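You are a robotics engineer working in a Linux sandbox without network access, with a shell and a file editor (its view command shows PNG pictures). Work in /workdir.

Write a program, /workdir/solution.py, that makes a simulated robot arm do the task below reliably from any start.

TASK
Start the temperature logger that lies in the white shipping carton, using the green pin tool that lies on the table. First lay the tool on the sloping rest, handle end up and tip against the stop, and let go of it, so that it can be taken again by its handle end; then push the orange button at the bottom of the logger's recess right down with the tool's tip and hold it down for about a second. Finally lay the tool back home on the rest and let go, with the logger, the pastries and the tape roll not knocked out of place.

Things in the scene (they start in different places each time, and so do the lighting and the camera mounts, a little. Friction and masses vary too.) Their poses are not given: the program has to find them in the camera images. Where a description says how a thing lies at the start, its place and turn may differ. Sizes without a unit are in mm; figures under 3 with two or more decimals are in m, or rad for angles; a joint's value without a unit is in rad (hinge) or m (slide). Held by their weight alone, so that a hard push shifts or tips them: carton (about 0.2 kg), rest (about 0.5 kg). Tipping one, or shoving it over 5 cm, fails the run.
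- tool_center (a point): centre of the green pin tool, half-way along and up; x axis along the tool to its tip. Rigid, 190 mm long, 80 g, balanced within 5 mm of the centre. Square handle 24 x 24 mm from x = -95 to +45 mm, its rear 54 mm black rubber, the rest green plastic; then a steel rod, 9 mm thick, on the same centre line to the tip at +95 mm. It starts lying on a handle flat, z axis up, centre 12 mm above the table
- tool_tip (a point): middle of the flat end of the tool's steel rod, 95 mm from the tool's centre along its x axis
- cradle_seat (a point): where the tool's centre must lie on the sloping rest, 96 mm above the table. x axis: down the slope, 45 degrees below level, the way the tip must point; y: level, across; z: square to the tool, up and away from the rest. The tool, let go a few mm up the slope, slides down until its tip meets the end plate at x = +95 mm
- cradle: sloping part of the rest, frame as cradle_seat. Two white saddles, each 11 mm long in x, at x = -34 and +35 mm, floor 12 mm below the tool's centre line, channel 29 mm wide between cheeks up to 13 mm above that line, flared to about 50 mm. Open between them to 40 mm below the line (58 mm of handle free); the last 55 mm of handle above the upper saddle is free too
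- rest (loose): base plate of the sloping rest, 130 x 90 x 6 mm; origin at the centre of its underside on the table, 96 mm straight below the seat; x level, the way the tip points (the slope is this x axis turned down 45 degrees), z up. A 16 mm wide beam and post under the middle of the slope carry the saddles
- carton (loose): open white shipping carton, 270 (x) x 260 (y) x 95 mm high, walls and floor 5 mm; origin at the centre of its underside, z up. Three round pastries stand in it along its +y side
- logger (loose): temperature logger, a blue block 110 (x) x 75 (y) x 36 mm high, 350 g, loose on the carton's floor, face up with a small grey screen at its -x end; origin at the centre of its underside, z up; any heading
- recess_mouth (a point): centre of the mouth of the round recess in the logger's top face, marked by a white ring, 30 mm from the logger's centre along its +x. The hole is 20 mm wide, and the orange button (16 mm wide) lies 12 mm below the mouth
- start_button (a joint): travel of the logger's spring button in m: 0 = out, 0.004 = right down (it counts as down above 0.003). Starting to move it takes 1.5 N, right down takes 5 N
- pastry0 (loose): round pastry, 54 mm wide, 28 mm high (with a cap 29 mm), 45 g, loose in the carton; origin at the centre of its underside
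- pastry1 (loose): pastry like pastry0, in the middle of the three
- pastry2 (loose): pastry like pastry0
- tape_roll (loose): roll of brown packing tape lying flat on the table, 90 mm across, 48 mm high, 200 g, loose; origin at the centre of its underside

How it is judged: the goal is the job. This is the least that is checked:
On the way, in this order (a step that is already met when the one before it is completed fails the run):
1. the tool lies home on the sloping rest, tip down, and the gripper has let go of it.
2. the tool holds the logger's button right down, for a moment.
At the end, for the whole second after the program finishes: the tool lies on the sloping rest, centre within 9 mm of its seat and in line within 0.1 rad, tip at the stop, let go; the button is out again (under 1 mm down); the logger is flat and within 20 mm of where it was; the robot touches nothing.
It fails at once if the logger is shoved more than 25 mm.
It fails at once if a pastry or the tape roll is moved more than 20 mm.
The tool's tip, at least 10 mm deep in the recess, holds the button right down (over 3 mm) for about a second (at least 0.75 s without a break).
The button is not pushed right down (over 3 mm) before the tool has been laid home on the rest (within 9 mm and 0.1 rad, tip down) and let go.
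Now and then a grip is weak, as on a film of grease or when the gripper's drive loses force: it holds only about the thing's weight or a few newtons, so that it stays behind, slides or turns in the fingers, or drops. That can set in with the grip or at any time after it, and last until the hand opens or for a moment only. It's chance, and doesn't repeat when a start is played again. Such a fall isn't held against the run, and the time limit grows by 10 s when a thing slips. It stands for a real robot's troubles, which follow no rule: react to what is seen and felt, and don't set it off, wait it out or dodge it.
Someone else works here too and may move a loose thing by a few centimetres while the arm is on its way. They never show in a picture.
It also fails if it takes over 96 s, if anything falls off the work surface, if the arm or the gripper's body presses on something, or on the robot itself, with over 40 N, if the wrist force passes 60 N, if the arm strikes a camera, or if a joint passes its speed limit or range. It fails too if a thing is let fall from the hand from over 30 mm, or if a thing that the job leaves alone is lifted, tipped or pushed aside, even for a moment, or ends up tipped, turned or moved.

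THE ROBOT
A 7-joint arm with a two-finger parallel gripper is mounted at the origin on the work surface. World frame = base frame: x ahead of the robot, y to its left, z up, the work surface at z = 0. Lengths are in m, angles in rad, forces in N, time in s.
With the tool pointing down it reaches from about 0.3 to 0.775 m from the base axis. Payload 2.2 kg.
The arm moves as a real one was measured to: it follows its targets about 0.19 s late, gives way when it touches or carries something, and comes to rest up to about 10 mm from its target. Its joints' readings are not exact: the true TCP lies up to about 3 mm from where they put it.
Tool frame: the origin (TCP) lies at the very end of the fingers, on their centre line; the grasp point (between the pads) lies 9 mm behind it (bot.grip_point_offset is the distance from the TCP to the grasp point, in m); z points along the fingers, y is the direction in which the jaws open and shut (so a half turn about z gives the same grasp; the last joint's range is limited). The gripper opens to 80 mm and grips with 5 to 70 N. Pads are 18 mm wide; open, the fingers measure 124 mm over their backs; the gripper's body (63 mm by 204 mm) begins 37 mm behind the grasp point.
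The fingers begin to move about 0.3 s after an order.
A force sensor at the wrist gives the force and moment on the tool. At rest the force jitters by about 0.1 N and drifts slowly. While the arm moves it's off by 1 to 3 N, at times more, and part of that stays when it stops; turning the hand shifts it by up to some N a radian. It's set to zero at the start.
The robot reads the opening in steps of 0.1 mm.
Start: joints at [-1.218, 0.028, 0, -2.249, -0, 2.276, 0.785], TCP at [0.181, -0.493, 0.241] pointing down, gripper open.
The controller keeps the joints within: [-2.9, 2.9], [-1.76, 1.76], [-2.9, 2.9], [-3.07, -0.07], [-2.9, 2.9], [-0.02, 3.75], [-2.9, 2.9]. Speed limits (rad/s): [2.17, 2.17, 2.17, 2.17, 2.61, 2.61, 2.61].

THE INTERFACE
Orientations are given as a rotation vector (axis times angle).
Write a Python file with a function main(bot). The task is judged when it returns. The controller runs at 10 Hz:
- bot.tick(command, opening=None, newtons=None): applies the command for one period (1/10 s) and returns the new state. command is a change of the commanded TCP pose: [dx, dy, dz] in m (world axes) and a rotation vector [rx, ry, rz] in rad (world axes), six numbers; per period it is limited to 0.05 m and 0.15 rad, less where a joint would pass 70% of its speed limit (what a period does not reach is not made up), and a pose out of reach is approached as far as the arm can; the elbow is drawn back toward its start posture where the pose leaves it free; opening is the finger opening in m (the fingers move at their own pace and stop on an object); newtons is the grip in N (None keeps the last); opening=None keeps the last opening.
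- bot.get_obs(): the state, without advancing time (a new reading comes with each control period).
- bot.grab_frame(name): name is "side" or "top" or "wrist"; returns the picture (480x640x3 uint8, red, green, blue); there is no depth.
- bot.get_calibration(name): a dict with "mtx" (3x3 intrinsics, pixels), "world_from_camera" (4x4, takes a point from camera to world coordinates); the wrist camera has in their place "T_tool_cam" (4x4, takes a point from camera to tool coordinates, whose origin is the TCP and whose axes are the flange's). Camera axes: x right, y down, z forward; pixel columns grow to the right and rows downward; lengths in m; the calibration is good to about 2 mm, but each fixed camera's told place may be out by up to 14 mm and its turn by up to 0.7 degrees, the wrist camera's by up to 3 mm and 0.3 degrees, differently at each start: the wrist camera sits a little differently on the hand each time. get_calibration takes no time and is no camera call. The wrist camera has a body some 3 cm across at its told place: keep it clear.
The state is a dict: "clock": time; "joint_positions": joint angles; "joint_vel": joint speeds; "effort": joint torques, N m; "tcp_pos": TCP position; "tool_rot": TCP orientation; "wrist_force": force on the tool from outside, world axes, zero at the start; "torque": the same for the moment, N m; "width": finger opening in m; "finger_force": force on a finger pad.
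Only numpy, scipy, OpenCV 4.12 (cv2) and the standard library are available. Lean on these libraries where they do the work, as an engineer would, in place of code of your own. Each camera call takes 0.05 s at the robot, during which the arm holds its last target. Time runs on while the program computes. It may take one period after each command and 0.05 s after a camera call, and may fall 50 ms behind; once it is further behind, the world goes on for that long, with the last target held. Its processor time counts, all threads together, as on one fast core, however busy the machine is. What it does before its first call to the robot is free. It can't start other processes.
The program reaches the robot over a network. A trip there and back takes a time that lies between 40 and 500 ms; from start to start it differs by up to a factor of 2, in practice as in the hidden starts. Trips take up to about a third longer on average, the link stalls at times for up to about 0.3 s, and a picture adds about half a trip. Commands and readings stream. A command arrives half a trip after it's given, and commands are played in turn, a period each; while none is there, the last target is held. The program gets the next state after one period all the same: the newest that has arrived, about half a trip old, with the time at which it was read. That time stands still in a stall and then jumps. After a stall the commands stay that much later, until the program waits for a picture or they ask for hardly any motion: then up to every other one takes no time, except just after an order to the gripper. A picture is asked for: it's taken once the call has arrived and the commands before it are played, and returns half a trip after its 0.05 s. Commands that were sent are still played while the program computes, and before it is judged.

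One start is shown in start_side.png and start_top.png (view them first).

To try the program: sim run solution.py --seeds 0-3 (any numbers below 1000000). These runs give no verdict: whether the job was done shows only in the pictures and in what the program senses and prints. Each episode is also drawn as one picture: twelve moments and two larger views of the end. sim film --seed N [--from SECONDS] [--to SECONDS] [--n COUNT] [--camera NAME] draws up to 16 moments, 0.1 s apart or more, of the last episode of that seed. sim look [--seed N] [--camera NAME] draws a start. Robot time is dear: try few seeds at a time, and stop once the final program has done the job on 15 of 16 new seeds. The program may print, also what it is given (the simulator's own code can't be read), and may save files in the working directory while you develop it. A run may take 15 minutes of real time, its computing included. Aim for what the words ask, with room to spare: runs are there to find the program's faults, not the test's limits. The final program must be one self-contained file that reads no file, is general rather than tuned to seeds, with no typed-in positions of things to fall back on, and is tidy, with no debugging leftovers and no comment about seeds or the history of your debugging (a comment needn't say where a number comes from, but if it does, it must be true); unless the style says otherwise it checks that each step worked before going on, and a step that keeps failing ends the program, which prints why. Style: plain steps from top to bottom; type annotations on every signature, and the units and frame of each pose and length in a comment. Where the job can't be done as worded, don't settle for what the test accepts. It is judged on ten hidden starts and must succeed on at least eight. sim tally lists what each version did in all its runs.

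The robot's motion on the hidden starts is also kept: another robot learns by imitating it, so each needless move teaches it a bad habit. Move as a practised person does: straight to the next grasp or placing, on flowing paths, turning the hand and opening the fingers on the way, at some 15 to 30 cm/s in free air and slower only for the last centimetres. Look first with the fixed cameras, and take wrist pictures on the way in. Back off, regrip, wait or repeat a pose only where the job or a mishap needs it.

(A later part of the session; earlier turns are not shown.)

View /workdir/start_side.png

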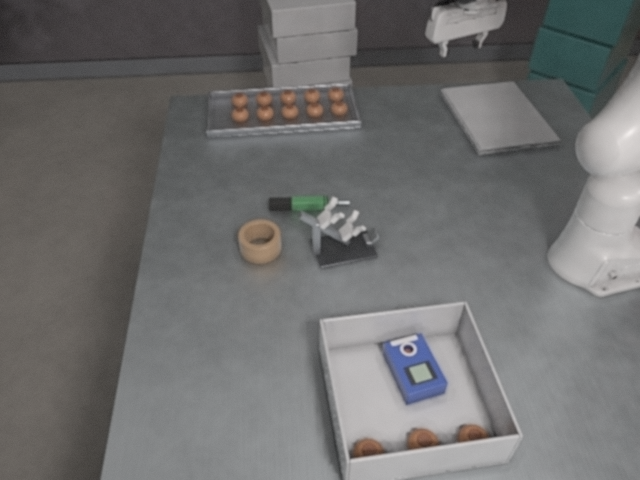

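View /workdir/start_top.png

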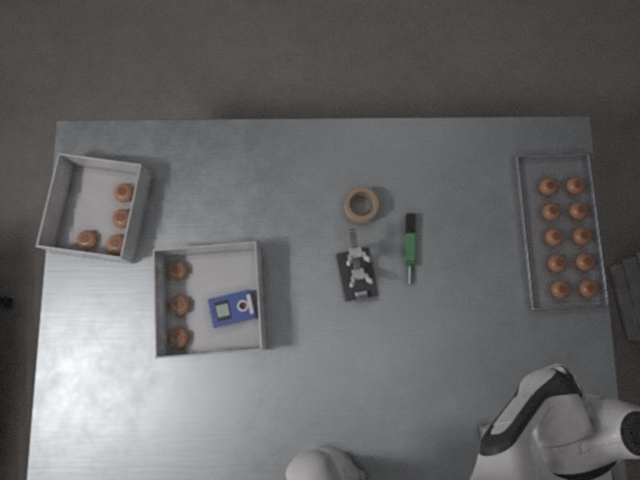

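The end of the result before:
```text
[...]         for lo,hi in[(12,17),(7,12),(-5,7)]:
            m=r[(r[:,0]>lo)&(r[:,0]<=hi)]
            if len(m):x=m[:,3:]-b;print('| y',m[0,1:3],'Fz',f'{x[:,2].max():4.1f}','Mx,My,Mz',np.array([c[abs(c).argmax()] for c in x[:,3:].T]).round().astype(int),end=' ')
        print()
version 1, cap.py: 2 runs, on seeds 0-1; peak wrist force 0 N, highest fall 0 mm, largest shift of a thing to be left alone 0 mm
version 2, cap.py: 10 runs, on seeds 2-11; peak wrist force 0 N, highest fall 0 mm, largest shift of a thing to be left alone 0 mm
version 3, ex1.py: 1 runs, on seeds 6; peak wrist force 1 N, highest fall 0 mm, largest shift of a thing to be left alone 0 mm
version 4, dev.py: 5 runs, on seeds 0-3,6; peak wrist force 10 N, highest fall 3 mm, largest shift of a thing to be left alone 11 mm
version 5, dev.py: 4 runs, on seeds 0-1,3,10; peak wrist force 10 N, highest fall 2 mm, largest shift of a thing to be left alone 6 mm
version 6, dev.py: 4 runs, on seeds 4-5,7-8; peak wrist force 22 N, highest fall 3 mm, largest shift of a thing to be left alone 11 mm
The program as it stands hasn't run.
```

```bash
cd /workdir && python an4.py -13; ls data | head -40; sim --help 2>&1 | head -30
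```

View /workdir/start_side.png

```text
7792.2 mid True | y [ 2.9  2.8] Fz  1.8 Mx,My,Mz [-14  -7  -6] | y [ 1.1  1.1] Fz  2.7 Mx,My,Mz [ 3 -7  2] | y [-0.8 -0.7] Fz  0.6 Mx,My,Mz [ 0  2  1] 
7792.2 end True | y [ 0.6  0.4] Fz  3.0 Mx,My,Mz [  4 -69  -9] | y [ 0.4  0.4] Fz  3.2 Mx,My,Mz [  4 -70   4] | y [-0.4 -0.1] Fz  3.1 Mx,My,Mz [  4 -47   3] 
8159.5 mid True | y [-9.3 -8.6] Fz  1.9 Mx,My,Mz [ 14 -10   9] | y [-6.5 -6.1] Fz  0.8 Mx,My,Mz [ -9 -10  -6] | y [-0.6 -0.9] Fz  0.4 Mx,My,Mz [-11  -6  -8] 
8159.5 end True | y [ 3.4  2.1] Fz  0.8 Mx,My,Mz [ -4 -13  -9] | y [ 1.2  0.6] Fz  2.6 Mx,My,Mz [ 10 -45  13] | y [-0.3  0.5] Fz  2.5 Mx,My,Mz [ 10 -44  14] 
8161.3 mid True | y [ 0.9  1.1] Fz  1.0 Mx,My,Mz [ 1  6  0] | y [ 0.5  0.7] Fz  0.5 Mx,My,Mz [-1  7  1] | y [-0.0  0.1] Fz  0.6 Mx,My,Mz [ 0  6  0] 
8161.3 end True | y [ 1.5  1.5] Fz  3.4 Mx,My,Mz [  3 -66   2] | y [ 0.9  1.4] Fz  3.5 Mx,My,Mz [  6 -55  11] | y [-1.6 -0.6] Fz  0.9 Mx,My,Mz [10 -5 23] 
8761.5 mid True | y [-0.3 -0.2] Fz  0.0 Mx,My,Mz [-10   3  -5] | y [ 0.5  0.5] Fz  0.3 Mx,My,Mz [-6  2 -2] | y [ 0.4  0.3] Fz  0.3 Mx,My,Mz [-3  4 -2] 
8761.5 end True | y [ 0.9  0.2] Fz  0.2 Mx,My,Mz [ 1  1  1] | y [ 0.2 -0.2] Fz -0.1 Mx,My,Mz [ 2  0  0] | y [-0.2 -0.4] Fz  0.2 Mx,My,Mz [ 2 -2  2] 
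8764.0 mid True | y [ 1.7  1.2] Fz  1.5 Mx,My,Mz [ 4  3  2] | y [ 2.1  1.9] Fz  2.1 Mx,My,Mz [ 6 -9  2] 
8764.0 mid True | y [-0.1  0.1] Fz -0.8 Mx,My,Mz [ 1  4  1] | y [-0.0  0.2] Fz -0.5 Mx,My,Mz [ 1  3  2] | y [ 0.5  0.5] Fz  0.6 Mx,My,Mz [-5 -9  2] 
8764.0 mid True | y [-0.1  0.4] Fz  0.2 Mx,My,Mz [ 1  4  1] | y [-0.4 -0.0] Fz  0.2 Mx,My,Mz [ 1  5  1] | y [-0.6 -0.3] Fz  0.1 Mx,My,Mz [ 0  5  1] 
8764.0 end True | y [-0.9 -0.7] Fz  0.7 Mx,My,Mz [ 1 -1  0] | y [-0.9 -0.7] Fz  0.6 Mx,My,Mz [ 1 -2  0] | y [-0.8 -0.6] Fz  0.6 Mx,My,Mz [ 1 -2  1] 
8764.4 mid False | y [-0.1 -0.7] Fz  0.6 Mx,My,Mz [-1  3 -1] | y [-0.6 -0.3] Fz  0.9 Mx,My,Mz [-1 -3  1] | y [ 0.5  0.9] Fz  0.2 Mx,My,Mz [-1 -4  1] 
8764.4 end True | y [ 0.4 -0.7] Fz  0.7 Mx,My,Mz [ 0  2 -1] | y [ 0.8 -0.0] Fz  2.6 Mx,My,Mz [ -7 -45 -17] 
8764.4 end True | y [-2.4 -2.1] Fz  0.1 Mx,My,Mz [-10   5 -19] | y [ 1.6  1.4] Fz  0.1 Mx,My,Mz [ -8  -1 -18] | y [ 1.7  1.3] Fz  0.0 Mx,My,Mz [ -8  -1 -20] 
8765.1 mid False | y [-3.1 -3.3] Fz -0.4 Mx,My,Mz [ 9  1  3] | y [-2.9 -3.2] Fz  0.5 Mx,My,Mz [-1  1 -2] | y [-2.2 -2.3] Fz  0.3 Mx,My,Mz [-2 -1 -2] 
8765.1 end True | y [ 1.4  0.7] Fz -0.7 Mx,My,Mz [-1  2 -1] | y [ 1.6  1.0] Fz  3.2 Mx,My,Mz [ -9 -54 -27] 
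8765.1 end True | y [-2.9 -2.3] Fz -0.1 Mx,My,Mz [ 1  5  1] | y [ 0.1  0.5] Fz  0.1 Mx,My,Mz [ 2  3  1] | y [ 1.5  1.5] Fz  0.0 Mx,My,Mz [-2  1 -4] 
8909.4 mid True | y [-1.0 -0.6] Fz  0.2 Mx,My,Mz [-2  1 -1] | y [-2.2 -1.8] Fz -0.1 Mx,My,Mz [ 1  1  1] | y [-2.2 -2.0] Fz  0.3 Mx,My,Mz [ 0 -3  0] 
8909.4 end True | y [-0.0  0.2] Fz  0.0 Mx,My,Mz [-1 -1 -1] | y [-0.7 -0.4] Fz -0.3 Mx,My,Mz [ 2 -1  1] | y [-1.2 -0.9] Fz -0.5 Mx,My,Mz [ 1  0  0] 
8909.6 mid True | y [-0.1 -0.8] Fz -0.0 Mx,My,Mz [ 0  0 -1] | y [-0.1 -0.9] Fz  0.2 Mx,My,Mz [-1 -1 -1] | y [ 0.1 -0.6] Fz  0.3 Mx,My,Mz [ 0 -2  1] 
8909.6 end True | y [-2.4 -1.2] Fz -0.0 Mx,My,Mz [-1  0  0] | y [-2.4 -1.4] Fz -0.1 Mx,My,Mz [ 1  1  0] | y [-1.8 -1.0] Fz -0.2 Mx,My,Mz [-1  1 -1] 
8913.0 mid True | y [ 2.5  1.7] Fz -0.1 Mx,My,Mz [ 1 -1 -1] | y [ 1.9  1.3] Fz  0.5 Mx,My,Mz [-1 -1 -1] | y [-0.0  0.0] Fz  0.4 Mx,My,Mz [ 1 -3 -1] 
8913.0 end True | y [-0.8 -0.6] Fz -0.3 Mx,My,Mz [-1  0 -1] | y [-0.2 -0.1] Fz -0.4 Mx,My,Mz [-1 -1 -2] | y [ 0.4  0.3] Fz  0.7 Mx,My,Mz [-2 -3 -3] 
8959.9 mid True | y [-1.7 -0.5] Fz -0.0 Mx,My,Mz [ 2  3  3] | y [-0.1  0.7] Fz  0.1 Mx,My,Mz [ 3  5  3] | y [ 0.7  1.2] Fz  2.6 Mx,My,Mz [-6  5  4] 
8959.9 end True | y [ 0.5  2.1] Fz  4.3 Mx,My,Mz [ -4 -82  -4] | y [ 0.6  2.1] Fz  4.1 Mx,My,Mz [  2 -78  11] | y [-0.1  1.0] Fz  4.0 Mx,My,Mz [ -3 -74   3] 
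8959.9 mid False | y [-2.0 -2.4] Fz -0.0 Mx,My,Mz [ 2  0  0] | y [-0.9 -1.3] Fz -0.2 Mx,My,Mz [ 1  1  2] | y [ 1.0  0.8] Fz  0.3 Mx,My,Mz [ 3  1  2] 
e1799217174.3.pkl
r1799217792.2.pkl
r1799218147.7.pkl
r1799218148.1.pkl
r1799218159.5.pkl
r1799218161.3.pkl
r1799218761.5.pkl
r1799218764.0.pkl
r1799218764.4.pkl
r1799218765.1.pkl
r1799218909.4.pkl
r1799218909.6.pkl
r1799218913.0.pkl
r1799218959.9.pkl
s1799216829.766.pkl
s1799216830.005.pkl
s1799216843.254.pkl
s1799216844.029.pkl
s1799216844.124.pkl
s1799216844.220.pkl
s1799216846.768.pkl
s1799216847.819.pkl
s1799216847.872.pkl
s1799216848.245.pkl
s1799216850.217.pkl
s1799216851.039.pkl
usage: sim [-h] {run,look,film,tally} ...

positional arguments:
  {run,look,film,tally}

options:
  -h, --help            show this help message and exit
```

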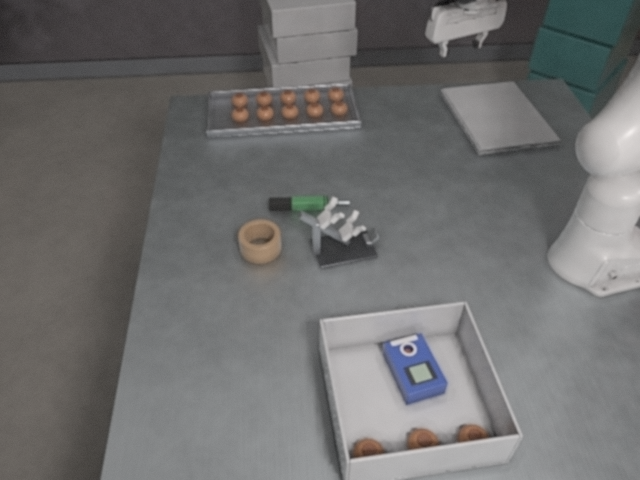

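```bash
cd /workdir && cat dbg.py rec.py off9.py
```

```text
import numpy as np,cv2,solution as S
FITS=[]
_of=S.View.of
def of(image,m,c):
    v=_of(image,m,c);v.image=image;return v
S.View.of=staticmethod(of)
_fit=S.fit
def fit(view,stages,guess,spread,blockers):
    T,s=_fit(view,stages,guess,spread,blockers);patches=stages[-1][0]
    pts=[]
    for p in patches:
        q,_=p.outline(S.apply(S.inv(T),view.camera[:3,3]));w=S.apply(T,q);pts.append(view.project(w[~view.hidden(w,[*blockers,*S.placed(T,p.covers)])]))
    D=S.inv(guess)@T
    print('   fit','tool' if patches[0] is S.RUBBER else 'ring' if len(patches)==2 else 'rest','pos',(T[:3,3]*1e3).round(1),'ypr',S.Rotation.from_matrix(T[:3,:3]).as_euler('ZYX',degrees=True).round(1),'d',(D[:3,3]*1e3).round(1),S.Rotation.from_matrix(D[:3,:3]).as_euler('ZYX',degrees=True).round(1),'sup',round(s,2))
    FITS.append((view.image,np.vstack(pts)));return T,s
S.fit=fit
def sheet(name,fits):
    ims=[];last=None
    for im,p in fits:
        if last is None or not np.array_equal(im,last): ims.append(im[...,::-1].copy());last=im
        for u in p: cv2.circle(ims[-1],tuple(np.round(u*8).astype(int)),6,(0,0,255),-1,cv2.LINE_AA,3)
    if not ims:return
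    while len(ims)%3: ims.append(ims[0]*0)
    cv2.imwrite(name,np.vstack([np.hstack(ims[i:i+3]) for i in range(0,len(ims),3)]))
import pickle,time,numpy as np
class Rec:
    def __init__(s,b): s.b=b;s.log=[];s.pics=[];s.grip_point_offset=b.grip_point_offset;s.cal={n:b.get_calibration(n) for n in['top','side','wrist']}
    def tick(s,c,opening=None,newtons=None):
        o=s.b.tick(c,opening=opening,newtons=newtons);s.log.append((np.array(c),opening,newtons,o));return o
    def get_obs(s): return s.b.get_obs()
    def get_calibration(s,n): return s.b.get_calibration(n)
    def grab_frame(s,n):
        a=s.b.get_obs();im=s.b.grab_frame(n);s.pics.append((n,im,a,s.b.get_obs(),len(s.log)));return im
    def save(s,tag):
        f=f'/workdir/data/{tag}{time.time():.1f}.pkl';pickle.dump(dict(log=s.log,pics=s.pics,cal=s.cal,extra=getattr(s,'extra',None)),open(f,'wb'));print(f)
import pickle,glob,numpy as np,solution as S,dbg,cv2,io,contextlib
from scipy.interpolate import CubicHermiteSpline as CH
from off6 import B
def view(d,p):
    a=S.Arm(B(p[3],d));b,c=p[2],p[3]
    q=CH([b['clock'],c['clock']+1e-6],[b['joint_positions'],c['joint_positions']],[b['joint_vel'],c['joint_vel']])(max(b['clock'],c['clock']-.08))
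    return a,S.View.of(p[1],d['cal']['wrist']['mtx'],S.hand_pose(q)@a.mount)
if __name__=='__main__':
  keep=[]
  for f in sorted(glob.glob('data/r*.pkl'))[5:]:
    d=pickle.load(open(f,'rb'));ev=d['extra'][0]
    for k,(i,n) in enumerate(ev):
        if n!='measure_grip':continue
        last=[m for a,m in ev[:k] if m in('lay_on_rest','take_by_handle_end','carry_to_logger','press_button')][-1]
        if last!='lay_on_rest':continue
        p=[p for p in d['pics'] if p[4]==i][-1];a,v=view(d,p);H=a.hand_in(v);ahead=abs(S.heading(H))>1.5;end=(H[:3,2]@[-1,0,0])>.1
        g=S.end_grip(a) if end else S.grip(a,.01,.005,1.0,ahead)
        with contextlib.redirect_stdout(io.StringIO()):
            try:T=S.fit_tool(v,[(H@S.inv(g),(0.01, 0.002, 0.005, 0.015, 0.1, 0.01))],a.fingers_in(v))
            except S.Mishap:T=H@S.inv(g)
        r=T@S.inv(S.SEAT@S.HOVER);r=S.pose(*r[:2,3],0,S.heading(r));print(f[12:-4],'end' if end else 'mid',ahead,end='')
        try:S.measure_rest(a,v,r,T)
        except S.Mishap as e:print(e)
        if not end and len(keep)<9 and (not ahead or '8959' in f or '8764' in f):keep.append(dbg.FITS[-1])
  dbg.sheet('pics/a.png',keep)
```

```bash
cd /workdir && cat > off10.py <<'E'
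import pickle,glob,numpy as np,solution as S,dbg,io,contextlib
from off9 import view
np.set_printoptions(precision=1,suppress=True,linewidth=200,sign=' ',floatmode='fixed')
for f in sorted(glob.glob('data/r*.pkl'))[5:]:
    d=pickle.load(open(f,'rb'));ev=d['extra'][0];L=d['log']
    for k,(i,n) in enumerate(ev):
        if n!='back_off':continue
        ih=[a for a,m in ev[:k] if m=='measure_grip'][-1];io_=[a for a,m in ev[:k] if m=='open'][-1]
        p=[p for p in d['pics'] if p[4]==ih][-1];a,v=view(d,p);H=a.hand_in(v);ahead=abs(S.heading(H))>1.5;end=(H[:3,2]@[-1,0,0])>.1
        g=S.end_grip(a) if end else S.grip(a,.01,.005,1.0,ahead)
        with contextlib.redirect_stdout(io.StringIO()):
          try:
            T=S.fit_tool(v,[(H@S.inv(g),(0.01, 0.002, 0.005, 0.015, 0.1, 0.01))],a.fingers_in(v))
            Hr=S.hand_pose(L[io_][3]['joint_positions']);Tr=Hr@S.inv(H)@T
            r=Tr@S.inv(S.SEAT);r=S.pose(*r[:2,3],0,S.heading(r));r1=S.measure_rest(a,v,r,T)
            p2=[p for p in d['pics'] if p[4]>i][0];a2,v2=view(d,p2);sc=S.Scene(T,r1,T,T,T)
            try:S.measure_seated_tool(a2,v2,sc)
            except S.Mishap:pass
          except (S.Mishap,IndexError) as e: continue
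        def y(A,B):return S.apply(S.inv(A)@B,np.array([[-.034,0,0],[.035,0,0]]))[:,1]*1e3
        print(f[12:-4],'end' if end else 'mid',ahead,'held y in hand %.1f'%((S.inv(H)@T)[1,3]*1e3),'release est',y(r1@S.SEAT,Tr),'rest2-rest1',y(r1@S.SEAT,sc.rest@S.SEAT),'seated',y(sc.rest@S.SEAT,sc.tool),'seated-release',y(Tr,sc.tool),'x,z seated',(S.inv(sc.rest@S.SEAT)@sc.tool)[[0,2],3]*1e3,'rel',(S.inv(r1@S.SEAT)@Tr)[[0,2],3]*1e3)
E
python off10.py
```

```text
8761.5 mid True held y in hand 0.2 release est [ 1.1  1.1] rest2-rest1 [ 0.8  1.3] seated [ 2.3  2.1] seated-release [ 1.9  2.2] x,z seated [ 1.4 -0.0] rel [-5.3  4.3]
8761.5 end True held y in hand 1.4 release est [ 1.4  1.1] rest2-rest1 [ 0.3 -0.1] seated [ 1.8  0.4] seated-release [ 0.8 -0.7] x,z seated [ 1.1  0.3] rel [-6.3  3.5]
8764.0 mid True held y in hand -0.9 release est [-0.5 -0.4] rest2-rest1 [ 2.7  2.9] seated [-1.3 -0.3] seated-release [ 1.8  2.9] x,z seated [ 0.9  0.6] rel [-5.1  5.5]
8764.0 end True held y in hand 1.0 release est [ 0.4  0.2] rest2-rest1 [ 1.0  0.6] seated [ 0.2 -1.0] seated-release [ 0.8 -0.6] x,z seated [ 1.4  0.1] rel [-5.9  2.6]
8764.4 mid False held y in hand -2.7 release est [ 0.7  0.5] rest2-rest1 [ 6.6  7.6] seated [-0.2 -0.2] seated-release [ 5.8  6.9] x,z seated [ 1.6 -0.7] rel [-5.0  4.8]
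8764.4 end True held y in hand -1.2 release est [ 2.0  2.6] rest2-rest1 [ 0.9  1.0] seated [ 1.7  1.3] seated-release [ 0.6 -0.3] x,z seated [ 1.4 -0.1] rel [-6.6  3.4]
8765.1 mid False held y in hand -2.7 release est [ 0.6  0.6] rest2-rest1 [ 7.1  8.4] seated [ 0.1 -0.6] seated-release [ 6.7  7.2] x,z seated [ 1.5 -0.7] rel [-5.0  3.7]
8765.1 end True held y in hand -0.8 release est [ 1.9  2.1] rest2-rest1 [ 0.8  0.8] seated [ 1.6  1.2] seated-release [ 0.5 -0.1] x,z seated [ 1.4 -0.2] rel [-6.6  2.7]
8909.4 mid True held y in hand -0.2 release est [-2.0 -2.0] rest2-rest1 [ 1.9  2.4] seated [-1.7 -0.5] seated-release [ 2.3  3.9] x,z seated [ 0.8  0.5] rel [-4.4  5.8]
8909.4 end True held y in hand 0.1 release est [-1.2 -1.5] rest2-rest1 [ 0.5  0.2] seated [-1.1 -1.5] seated-release [ 0.7  0.2] x,z seated [ 1.1  0.1] rel [-5.0  3.2]
8909.6 mid True held y in hand -0.7 release est [-0.6 -0.2] rest2-rest1 [ 2.0  2.5] seated [-1.0 -0.6] seated-release [ 1.5  2.1] x,z seated [ 1.1  0.1] rel [-4.3  7.0]
8909.6 end True held y in hand -1.6 release est [-0.1 -0.4] rest2-rest1 [ 0.2  0.1] seated [ 1.5  2.3] seated-release [ 1.8  2.7] x,z seated [ 1.3  0.0] rel [-6.5  3.4]
8913.0 mid True held y in hand -1.9 release est [-0.4 -0.2] rest2-rest1 [ 1.4  2.1] seated [ 0.4 -0.1] seated-release [ 2.1  2.2] x,z seated [ 1.1  0.3] rel [-5.2  4.9]
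8913.0 end True held y in hand -1.2 release est [ 0.7  1.0] rest2-rest1 [ 0.5  0.6] seated [ 0.9  1.6] seated-release [ 0.7  1.1] x,z seated [ 1.4  0.2] rel [-7.1  1.1]
8959.9 mid True held y in hand -2.1 release est [ 1.4  1.2] rest2-rest1 [ 1.5  1.6] seated [ 1.4  1.8] seated-release [ 1.6  2.2] x,z seated [ 1.2  0.5] rel [-7.8  7.3]
8959.9 end True held y in hand -3.0 release est [ 1.1  0.4] rest2-rest1 [-0.1  3.9] seated [-9.4 -5.9] seated-release [-10.3  -2.2] x,z seated [-22.8  83.2] rel [-7.0  5.6]
8959.9 mid False held y in hand -1.9 release est [ 1.7  1.7] rest2-rest1 [ 5.9  5.7] seated [ 0.8  1.3] seated-release [ 5.1  5.3] x,z seated [-0.4  0.8] rel [-4.6  4.0]
```

```bash
cd /workdir && cat > an5.py <<'E'
import pickle,glob,sys,numpy as np,solution as S,cv2
W=[]
for f in sorted(glob.glob('data/r*.pkl'))[int(sys.argv[1]):]:
    d=pickle.load(open(f,'rb'));ev=d['extra'][0];G=d['extra'][1];L=d['log']
    for k,(i,n) in enumerate(ev):
        if n!='measure_grip':continue
        last=[m for a,m in ev[:k] if m in('lay_on_rest','take_by_handle_end','carry_to_logger','press_button')][-1]
        if last!='lay_on_rest':continue
        e=min([a for a,m in ev[k+1:] if m in('open','look','recover')]+[len(L)])
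        if e-i<10:continue
        j0=i+np.argmin([G[j][0][2,3] for j in range(i,e)]);g=G[j0][0];yaw=S.heading(g);ahead=abs(yaw)>1.5;yaw=yaw if ahead else yaw+np.pi;R=(S.pose(yaw=yaw)@S.SEAT)[:3,:3]
        end=g[2,3]>.12
        pts=g[:3,3]+np.outer([.103,.034] if end else [.025,-.044],R[:,0]);loc=S.apply(S.inv(g),pts)
        rows=[]
        for j in range(i,e):
            o=L[j][3];H=S.hand_pose(o['joint_positions']);p=(S.apply(H,loc)-pts)@R*1e3;pg=(S.apply(G[j][0],loc)-pts)@R*1e3
            rows.append((p[:,2].mean(),p[0,1],p[1,1],pg[:,1].mean(),G[j][1][:3]@R[:,1]*1e3,o['wrist_force']@R[:,2],pg[:,2].mean()))
        r=np.array(rows);print(f[12:-4],'end' if end else 'mid',ahead)
        for nm,c in zip(['gapG','gap','y0','y1','goal','trim','Fz'],[6,0,1,2,3,4,5]):print(f'{nm:5}',' '.join(f'{x:5.1f}' for x in r[:34,c]))
E
python an5.py -4
```

```text
8909.4 mid True
gapG   75.7  72.4  65.8  56.9  47.5  38.9  31.7  25.8  21.1  17.0  13.4   9.9   6.6   3.6   1.4   0.3   0.0   0.0
gap    83.7  83.7  83.6  82.7  80.0  76.1  67.8  58.5  48.6  39.3  32.0  25.2  21.0  16.9  13.1   9.8   7.4   4.7
y0      0.8   0.6   0.9   1.5   1.7   1.5   1.4   2.6   3.7   3.7   2.9   1.3   0.1  -1.0  -1.8  -2.2  -2.3  -2.2
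y1      1.6   1.4   1.5   1.9   1.7   1.0   0.6   1.9   3.3   3.7   3.1   1.7   0.5  -0.6  -1.4  -1.8  -2.0  -2.0
goal   -1.5  -1.3  -1.0  -0.6  -0.2   0.1   0.2   0.2   0.1   0.1   0.1   0.1   0.0   0.0   0.0   0.0  -0.0  -0.0
trim    2.7   2.1   1.5   0.8   0.1  -0.7  -1.2  -1.5  -1.9  -2.6  -3.4  -4.0  -4.4  -4.4  -4.2  -3.8  -3.3  -2.8
Fz     -0.8  -0.9  -0.7  -0.9   0.2  -0.2   0.0  -0.3  -0.7  -0.1  -1.4  -0.8  -1.2  -0.6  -1.1  -1.0  -1.0  -0.5
8909.4 end True
gapG   68.4  65.3  59.1  50.9  42.3  34.9  28.7  23.8  19.6  16.0  12.6   9.4   6.2   3.4   1.4   0.3   0.0   0.0   0.0
gap    70.2  70.1  69.4  67.5  63.6  57.4  49.9  42.1  35.8  30.2  28.0  23.8  21.0  18.4  15.9  12.7   9.8   7.1   5.4
y0     -2.5  -2.5  -2.9  -3.2  -3.2  -2.8  -2.1  -1.3  -0.7  -0.0   0.3   0.5   0.4   0.2  -0.0  -0.4  -0.7  -1.0  -1.2
y1     -2.1  -2.1  -2.5  -2.8  -2.8  -2.3  -1.7  -1.0  -0.5   0.2   0.4   0.7   0.6   0.5   0.2  -0.1  -0.4  -0.7  -0.9
goal   -1.3  -1.1  -0.9  -0.6  -0.3  -0.2  -0.2  -0.2  -0.2  -0.2  -0.1  -0.1  -0.1  -0.0  -0.0  -0.0   0.0   0.0   0.0
trim   -3.0  -2.7  -2.4  -2.1  -1.6  -1.2  -0.8  -0.6  -0.5  -0.4  -0.5  -0.6  -0.8  -1.0  -1.1  -1.2  -1.2  -1.1  -0.9
Fz     -1.0  -1.0  -0.7  -0.2  -1.1  -0.1  -1.0  -0.6  -0.4  -1.2  -1.2  -0.6  -1.2  -0.7  -1.0  -0.9  -1.2  -1.2  -1.4
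8909.6 mid True
gapG   79.1  75.5  68.3  58.7  48.5  39.4  31.9  25.9  21.1  17.1  13.4  10.0   6.6   3.6   1.4   0.3   0.0   0.0   0.0
gap    86.2  86.2  85.9  84.9  82.3  76.3  68.2  56.4  47.5  38.3  32.0  26.4  22.0  18.1  15.2  11.4   9.4   6.3   4.8
y0      4.0   3.9   4.5   5.5   6.1   6.0   5.4   4.3   3.4   2.4   1.6   0.9   0.4   0.0  -0.1  -0.1  -0.1   0.1   0.0
y1      1.6   1.5   2.1   3.2   3.9   4.3   4.1   3.4   2.7   1.8   1.1   0.4  -0.2  -0.6  -0.8  -0.9  -0.8  -0.6  -0.4
goal    2.7   2.5   2.1   1.6   1.1   0.7   0.4   0.3   0.2   0.2   0.1   0.1   0.0   0.0   0.0   0.0  -0.0  -0.0  -0.0
trim    0.8   0.8   0.9   0.7   0.4  -0.2  -0.8  -1.2  -1.6  -1.9  -2.2  -2.4  -2.5  -2.4  -2.3  -2.1  -2.0  -1.8  -1.8
Fz     -1.0  -1.1  -0.9  -0.1   0.3   0.3  -1.0  -0.8  -1.4  -2.4  -1.3  -0.7  -0.3  -1.2  -1.2  -1.2  -0.9  -0.8  -1.3
8909.6 end True
gapG   70.1  67.0  60.8  52.6  43.9  36.2  29.7  24.5  20.2  16.4  12.9   9.6   6.4   3.5   1.4   0.3   0.0   0.0   0.0
gap    67.4  67.4  66.1  64.1  61.1  56.2  49.1  42.6  36.7  31.1  27.9  24.8  22.2  18.6  15.6  12.1   9.1   6.6   4.7
y0     -2.8  -2.8  -3.4  -3.6  -3.5  -3.1  -2.6  -2.1  -1.7  -1.2  -1.1  -1.2  -1.5  -2.0  -2.4  -2.7  -2.4  -1.8  -1.0
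y1     -3.2  -3.1  -3.5  -3.6  -3.3  -2.7  -2.0  -1.4  -1.0  -0.4  -0.1  -0.2  -0.4  -0.9  -1.2  -1.5  -1.4  -1.0  -0.5
goal   -0.5  -0.4  -0.4  -0.3  -0.2  -0.1  -0.1  -0.1  -0.1  -0.1  -0.1  -0.1  -0.1  -0.0  -0.0  -0.0   0.0   0.0   0.0
trim   -5.2  -4.6  -3.9  -3.2  -2.5  -1.8  -1.2  -0.9  -0.6  -0.4  -0.2  -0.1  -0.0   0.2   0.5   0.9   1.3   1.7   2.0
Fz     -0.8  -1.1  -1.1  -0.4  -0.2  -0.8  -0.9  -0.7  -1.0  -0.7  -0.9  -0.5  -0.9  -0.8  -1.5  -0.9  -0.9  -1.1  -1.0
8913.0 mid True
gapG   72.2  69.0  62.6  54.2  45.2  37.2  30.4  24.9  20.5  16.6  13.0   9.7   6.4   3.5   1.4   0.3   0.0   0.0
gap    79.6  79.6  79.4  78.1  75.0  67.7  59.7  50.2  40.5  32.9  26.8  22.3  18.1  14.2  11.2  10.2  10.2   3.4
y0      9.1   9.2   9.7  10.1   9.8   8.3   6.2   3.9   2.3   1.8   2.0   2.3   2.6   2.5   1.9   1.7   1.7  -0.0
y1      6.9   6.8   7.3   7.6   7.2   5.7   3.9   2.1   0.8   0.5   0.8   1.2   1.6   1.7   1.3   1.2   1.2   0.0
goal    8.3   7.5   5.9   3.8   1.9   0.7   0.2   0.0   0.0   0.0   0.0   0.0   0.0   0.0   0.0   0.0   0.0   0.0
trim    1.9   2.0   2.2   2.2   2.1   2.0   1.9   1.8   1.7   1.7   1.6   1.3   0.9   0.4  -0.1  -0.5  -0.8  -0.8
Fz     -0.2   0.1  -0.2  -0.2  -0.0   0.1   0.2   0.4  -0.7  -0.7  -0.7  -0.1  -1.3  -0.6   0.1  -0.7  -0.7  -0.1
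8913.0 end True
gapG   70.4  67.2  61.0  52.8  44.1  36.3  29.8  24.5  20.2  16.4  12.9   9.6   6.4   3.5   1.4   0.3  -0.0
gap    65.2  65.0  63.7  61.6  58.3  54.3  49.3  45.1  39.1  35.1  31.3  26.2  21.7  16.4  11.6   7.0   2.8
y0     -4.9  -4.8  -4.8  -4.5  -3.9  -3.5  -3.1  -3.1  -3.1  -2.9  -2.6  -2.1  -1.6  -0.8  -0.2   0.4   0.8
y1     -5.1  -5.1  -5.0  -4.5  -3.7  -3.0  -2.5  -2.3  -2.2  -2.0  -1.8  -1.5  -1.1  -0.6  -0.1   0.3   0.6
goal   -1.2  -1.1  -1.0  -0.9  -0.7  -0.6  -0.5  -0.4  -0.3  -0.3  -0.2  -0.2  -0.1  -0.1  -0.0  -0.0   0.0
trim   -3.4  -2.5  -1.6  -0.8  -0.0   0.6   1.1   1.4   1.7   2.1   2.5   2.9   3.2   3.4   3.5   3.5   3.4
Fz     -0.5  -0.2  -0.4   0.1   0.0   0.3  -0.2  -0.7  -0.7  -1.7  -0.3  -0.4   0.1  -0.9  -1.0   0.0  -0.3
8959.9 mid True
gapG   72.8  69.8  63.8  55.7  46.9  38.8  31.7  25.9  21.1  17.1  13.4  10.0   6.6   3.6   1.4   0.3   0.0   0.0   0.0   0.0   0.0
gap    64.5  64.9  65.3  65.4  65.5  64.5  61.4  55.7  50.0  44.6  39.3  34.1  29.7  24.9  20.9  16.9  13.3  10.3   7.7   6.0   5.3
y0     15.6  15.6  15.1  13.5  11.2   7.7   3.2  -1.8  -4.2  -4.6  -4.3  -4.2  -4.3  -3.8  -2.8  -1.7  -0.7  -0.1   0.4   0.7   0.9
y1     10.3  10.4  10.4   9.5   8.0   5.5   1.9  -2.3  -4.3  -4.5  -4.0  -3.7  -3.4  -2.6  -1.5  -0.5   0.3   0.7   1.0   1.2   1.2
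goal    3.7   3.4   2.8   2.0   1.2   0.6   0.3   0.2   0.1   0.1   0.0   0.0   0.0   0.0   0.0   0.0   0.0   0.0   0.0   0.0   0.0
trim   68.6  66.4  64.2  62.0  60.1  58.6  57.9  57.9  58.5  59.6  60.7  61.9  63.0  63.9  64.7  65.3  65.6  65.6  65.5  65.4  65.1
Fz     -0.2  -0.1  -0.5  -0.6  -1.4  -0.8   0.2  -1.3  -0.6  -0.8  -0.1   0.1  -0.1  -0.5  -0.5  -0.2  -0.3  -0.1  -0.7  -0.7   2.4
8959.9 end True
gapG   71.3  68.1  61.8  53.4  44.6  36.7  30.0  24.7  20.3  16.5  13.0   9.6   6.4   3.5   1.4   0.3  -0.0  -0.0  -0.0  -0.0
gap    71.9  71.8  73.6  73.6  70.7  65.4  57.9  50.7  44.5  38.2  32.7  27.3  22.5  17.3  14.5  11.9   9.2   7.3   6.3   5.8
y0      0.1  -0.8  -4.7  -6.7  -7.3  -6.9  -6.0  -5.0  -4.1  -3.0  -2.1  -1.2  -0.5   0.3   0.5   0.6   0.5   0.1  -0.1   0.1
y1     -4.8  -5.4  -8.0  -8.7  -7.9  -6.5  -4.8  -3.3  -2.0  -0.9  -0.1   0.6   1.3   1.9   2.1   2.1   1.8   1.3   1.0   0.9
goal   -2.3  -2.1  -1.7  -1.3  -0.8  -0.5  -0.3  -0.2  -0.2  -0.1  -0.1  -0.1  -0.1  -0.0  -0.0  -0.0   0.0   0.0   0.0   0.0
trim   44.9  45.3  45.9  47.1  48.6  50.1  51.2  51.9  52.4  52.7  53.0  53.0  53.0  52.7  52.3  51.9  51.5  51.1  50.9  50.7
Fz     -0.2  -0.7  -0.3   0.7   1.0   0.2   0.3  -0.5  -0.8  -0.9  -0.4  -1.4  -1.0  -0.7   3.3   3.2   2.0   2.5   3.1   2.7
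8959.9 mid False
gapG   78.1  74.5  67.4  57.9  47.8  38.9  31.5  25.6  20.9  16.9  13.3   9.9   6.5   3.6   1.4   0.3   0.0   0.0   0.0
gap    81.6  81.5  81.1  80.1  76.8  71.4  64.0  56.1  46.7  38.6  32.2  26.2  21.0  17.1  14.0  10.7   8.1   6.0   4.8
y0     -2.4  -2.4  -2.9  -3.2  -2.6  -1.6  -1.4  -1.5  -1.3  -1.0  -1.3  -2.2  -2.9  -2.7  -2.0  -0.9   0.1   1.0   1.6
y1      0.6   0.4  -0.4  -1.2  -1.1  -0.8  -1.2  -1.5  -1.7  -1.5  -1.9  -2.8  -3.5  -3.2  -2.4  -1.3  -0.2   0.8   1.5
goal    1.3   1.2   0.9   0.6   0.3   0.1  -0.0  -0.1  -0.0  -0.0  -0.0  -0.0  -0.0  -0.0  -0.0  -0.0   0.0   0.0   0.0
trim   50.2  50.7  51.3  52.0  52.8  53.5  54.0  54.3  54.6  55.0  55.3  55.7  56.3  57.0  57.7  58.3  58.5  58.5  58.3
Fz     -0.4  -0.7  -0.3   0.6   0.4   1.1   0.4  -0.3  -0.2  -0.6  -0.4  -0.4  -0.2  -0.0  -0.5  -0.6  -1.0  -0.5  -0.1
```

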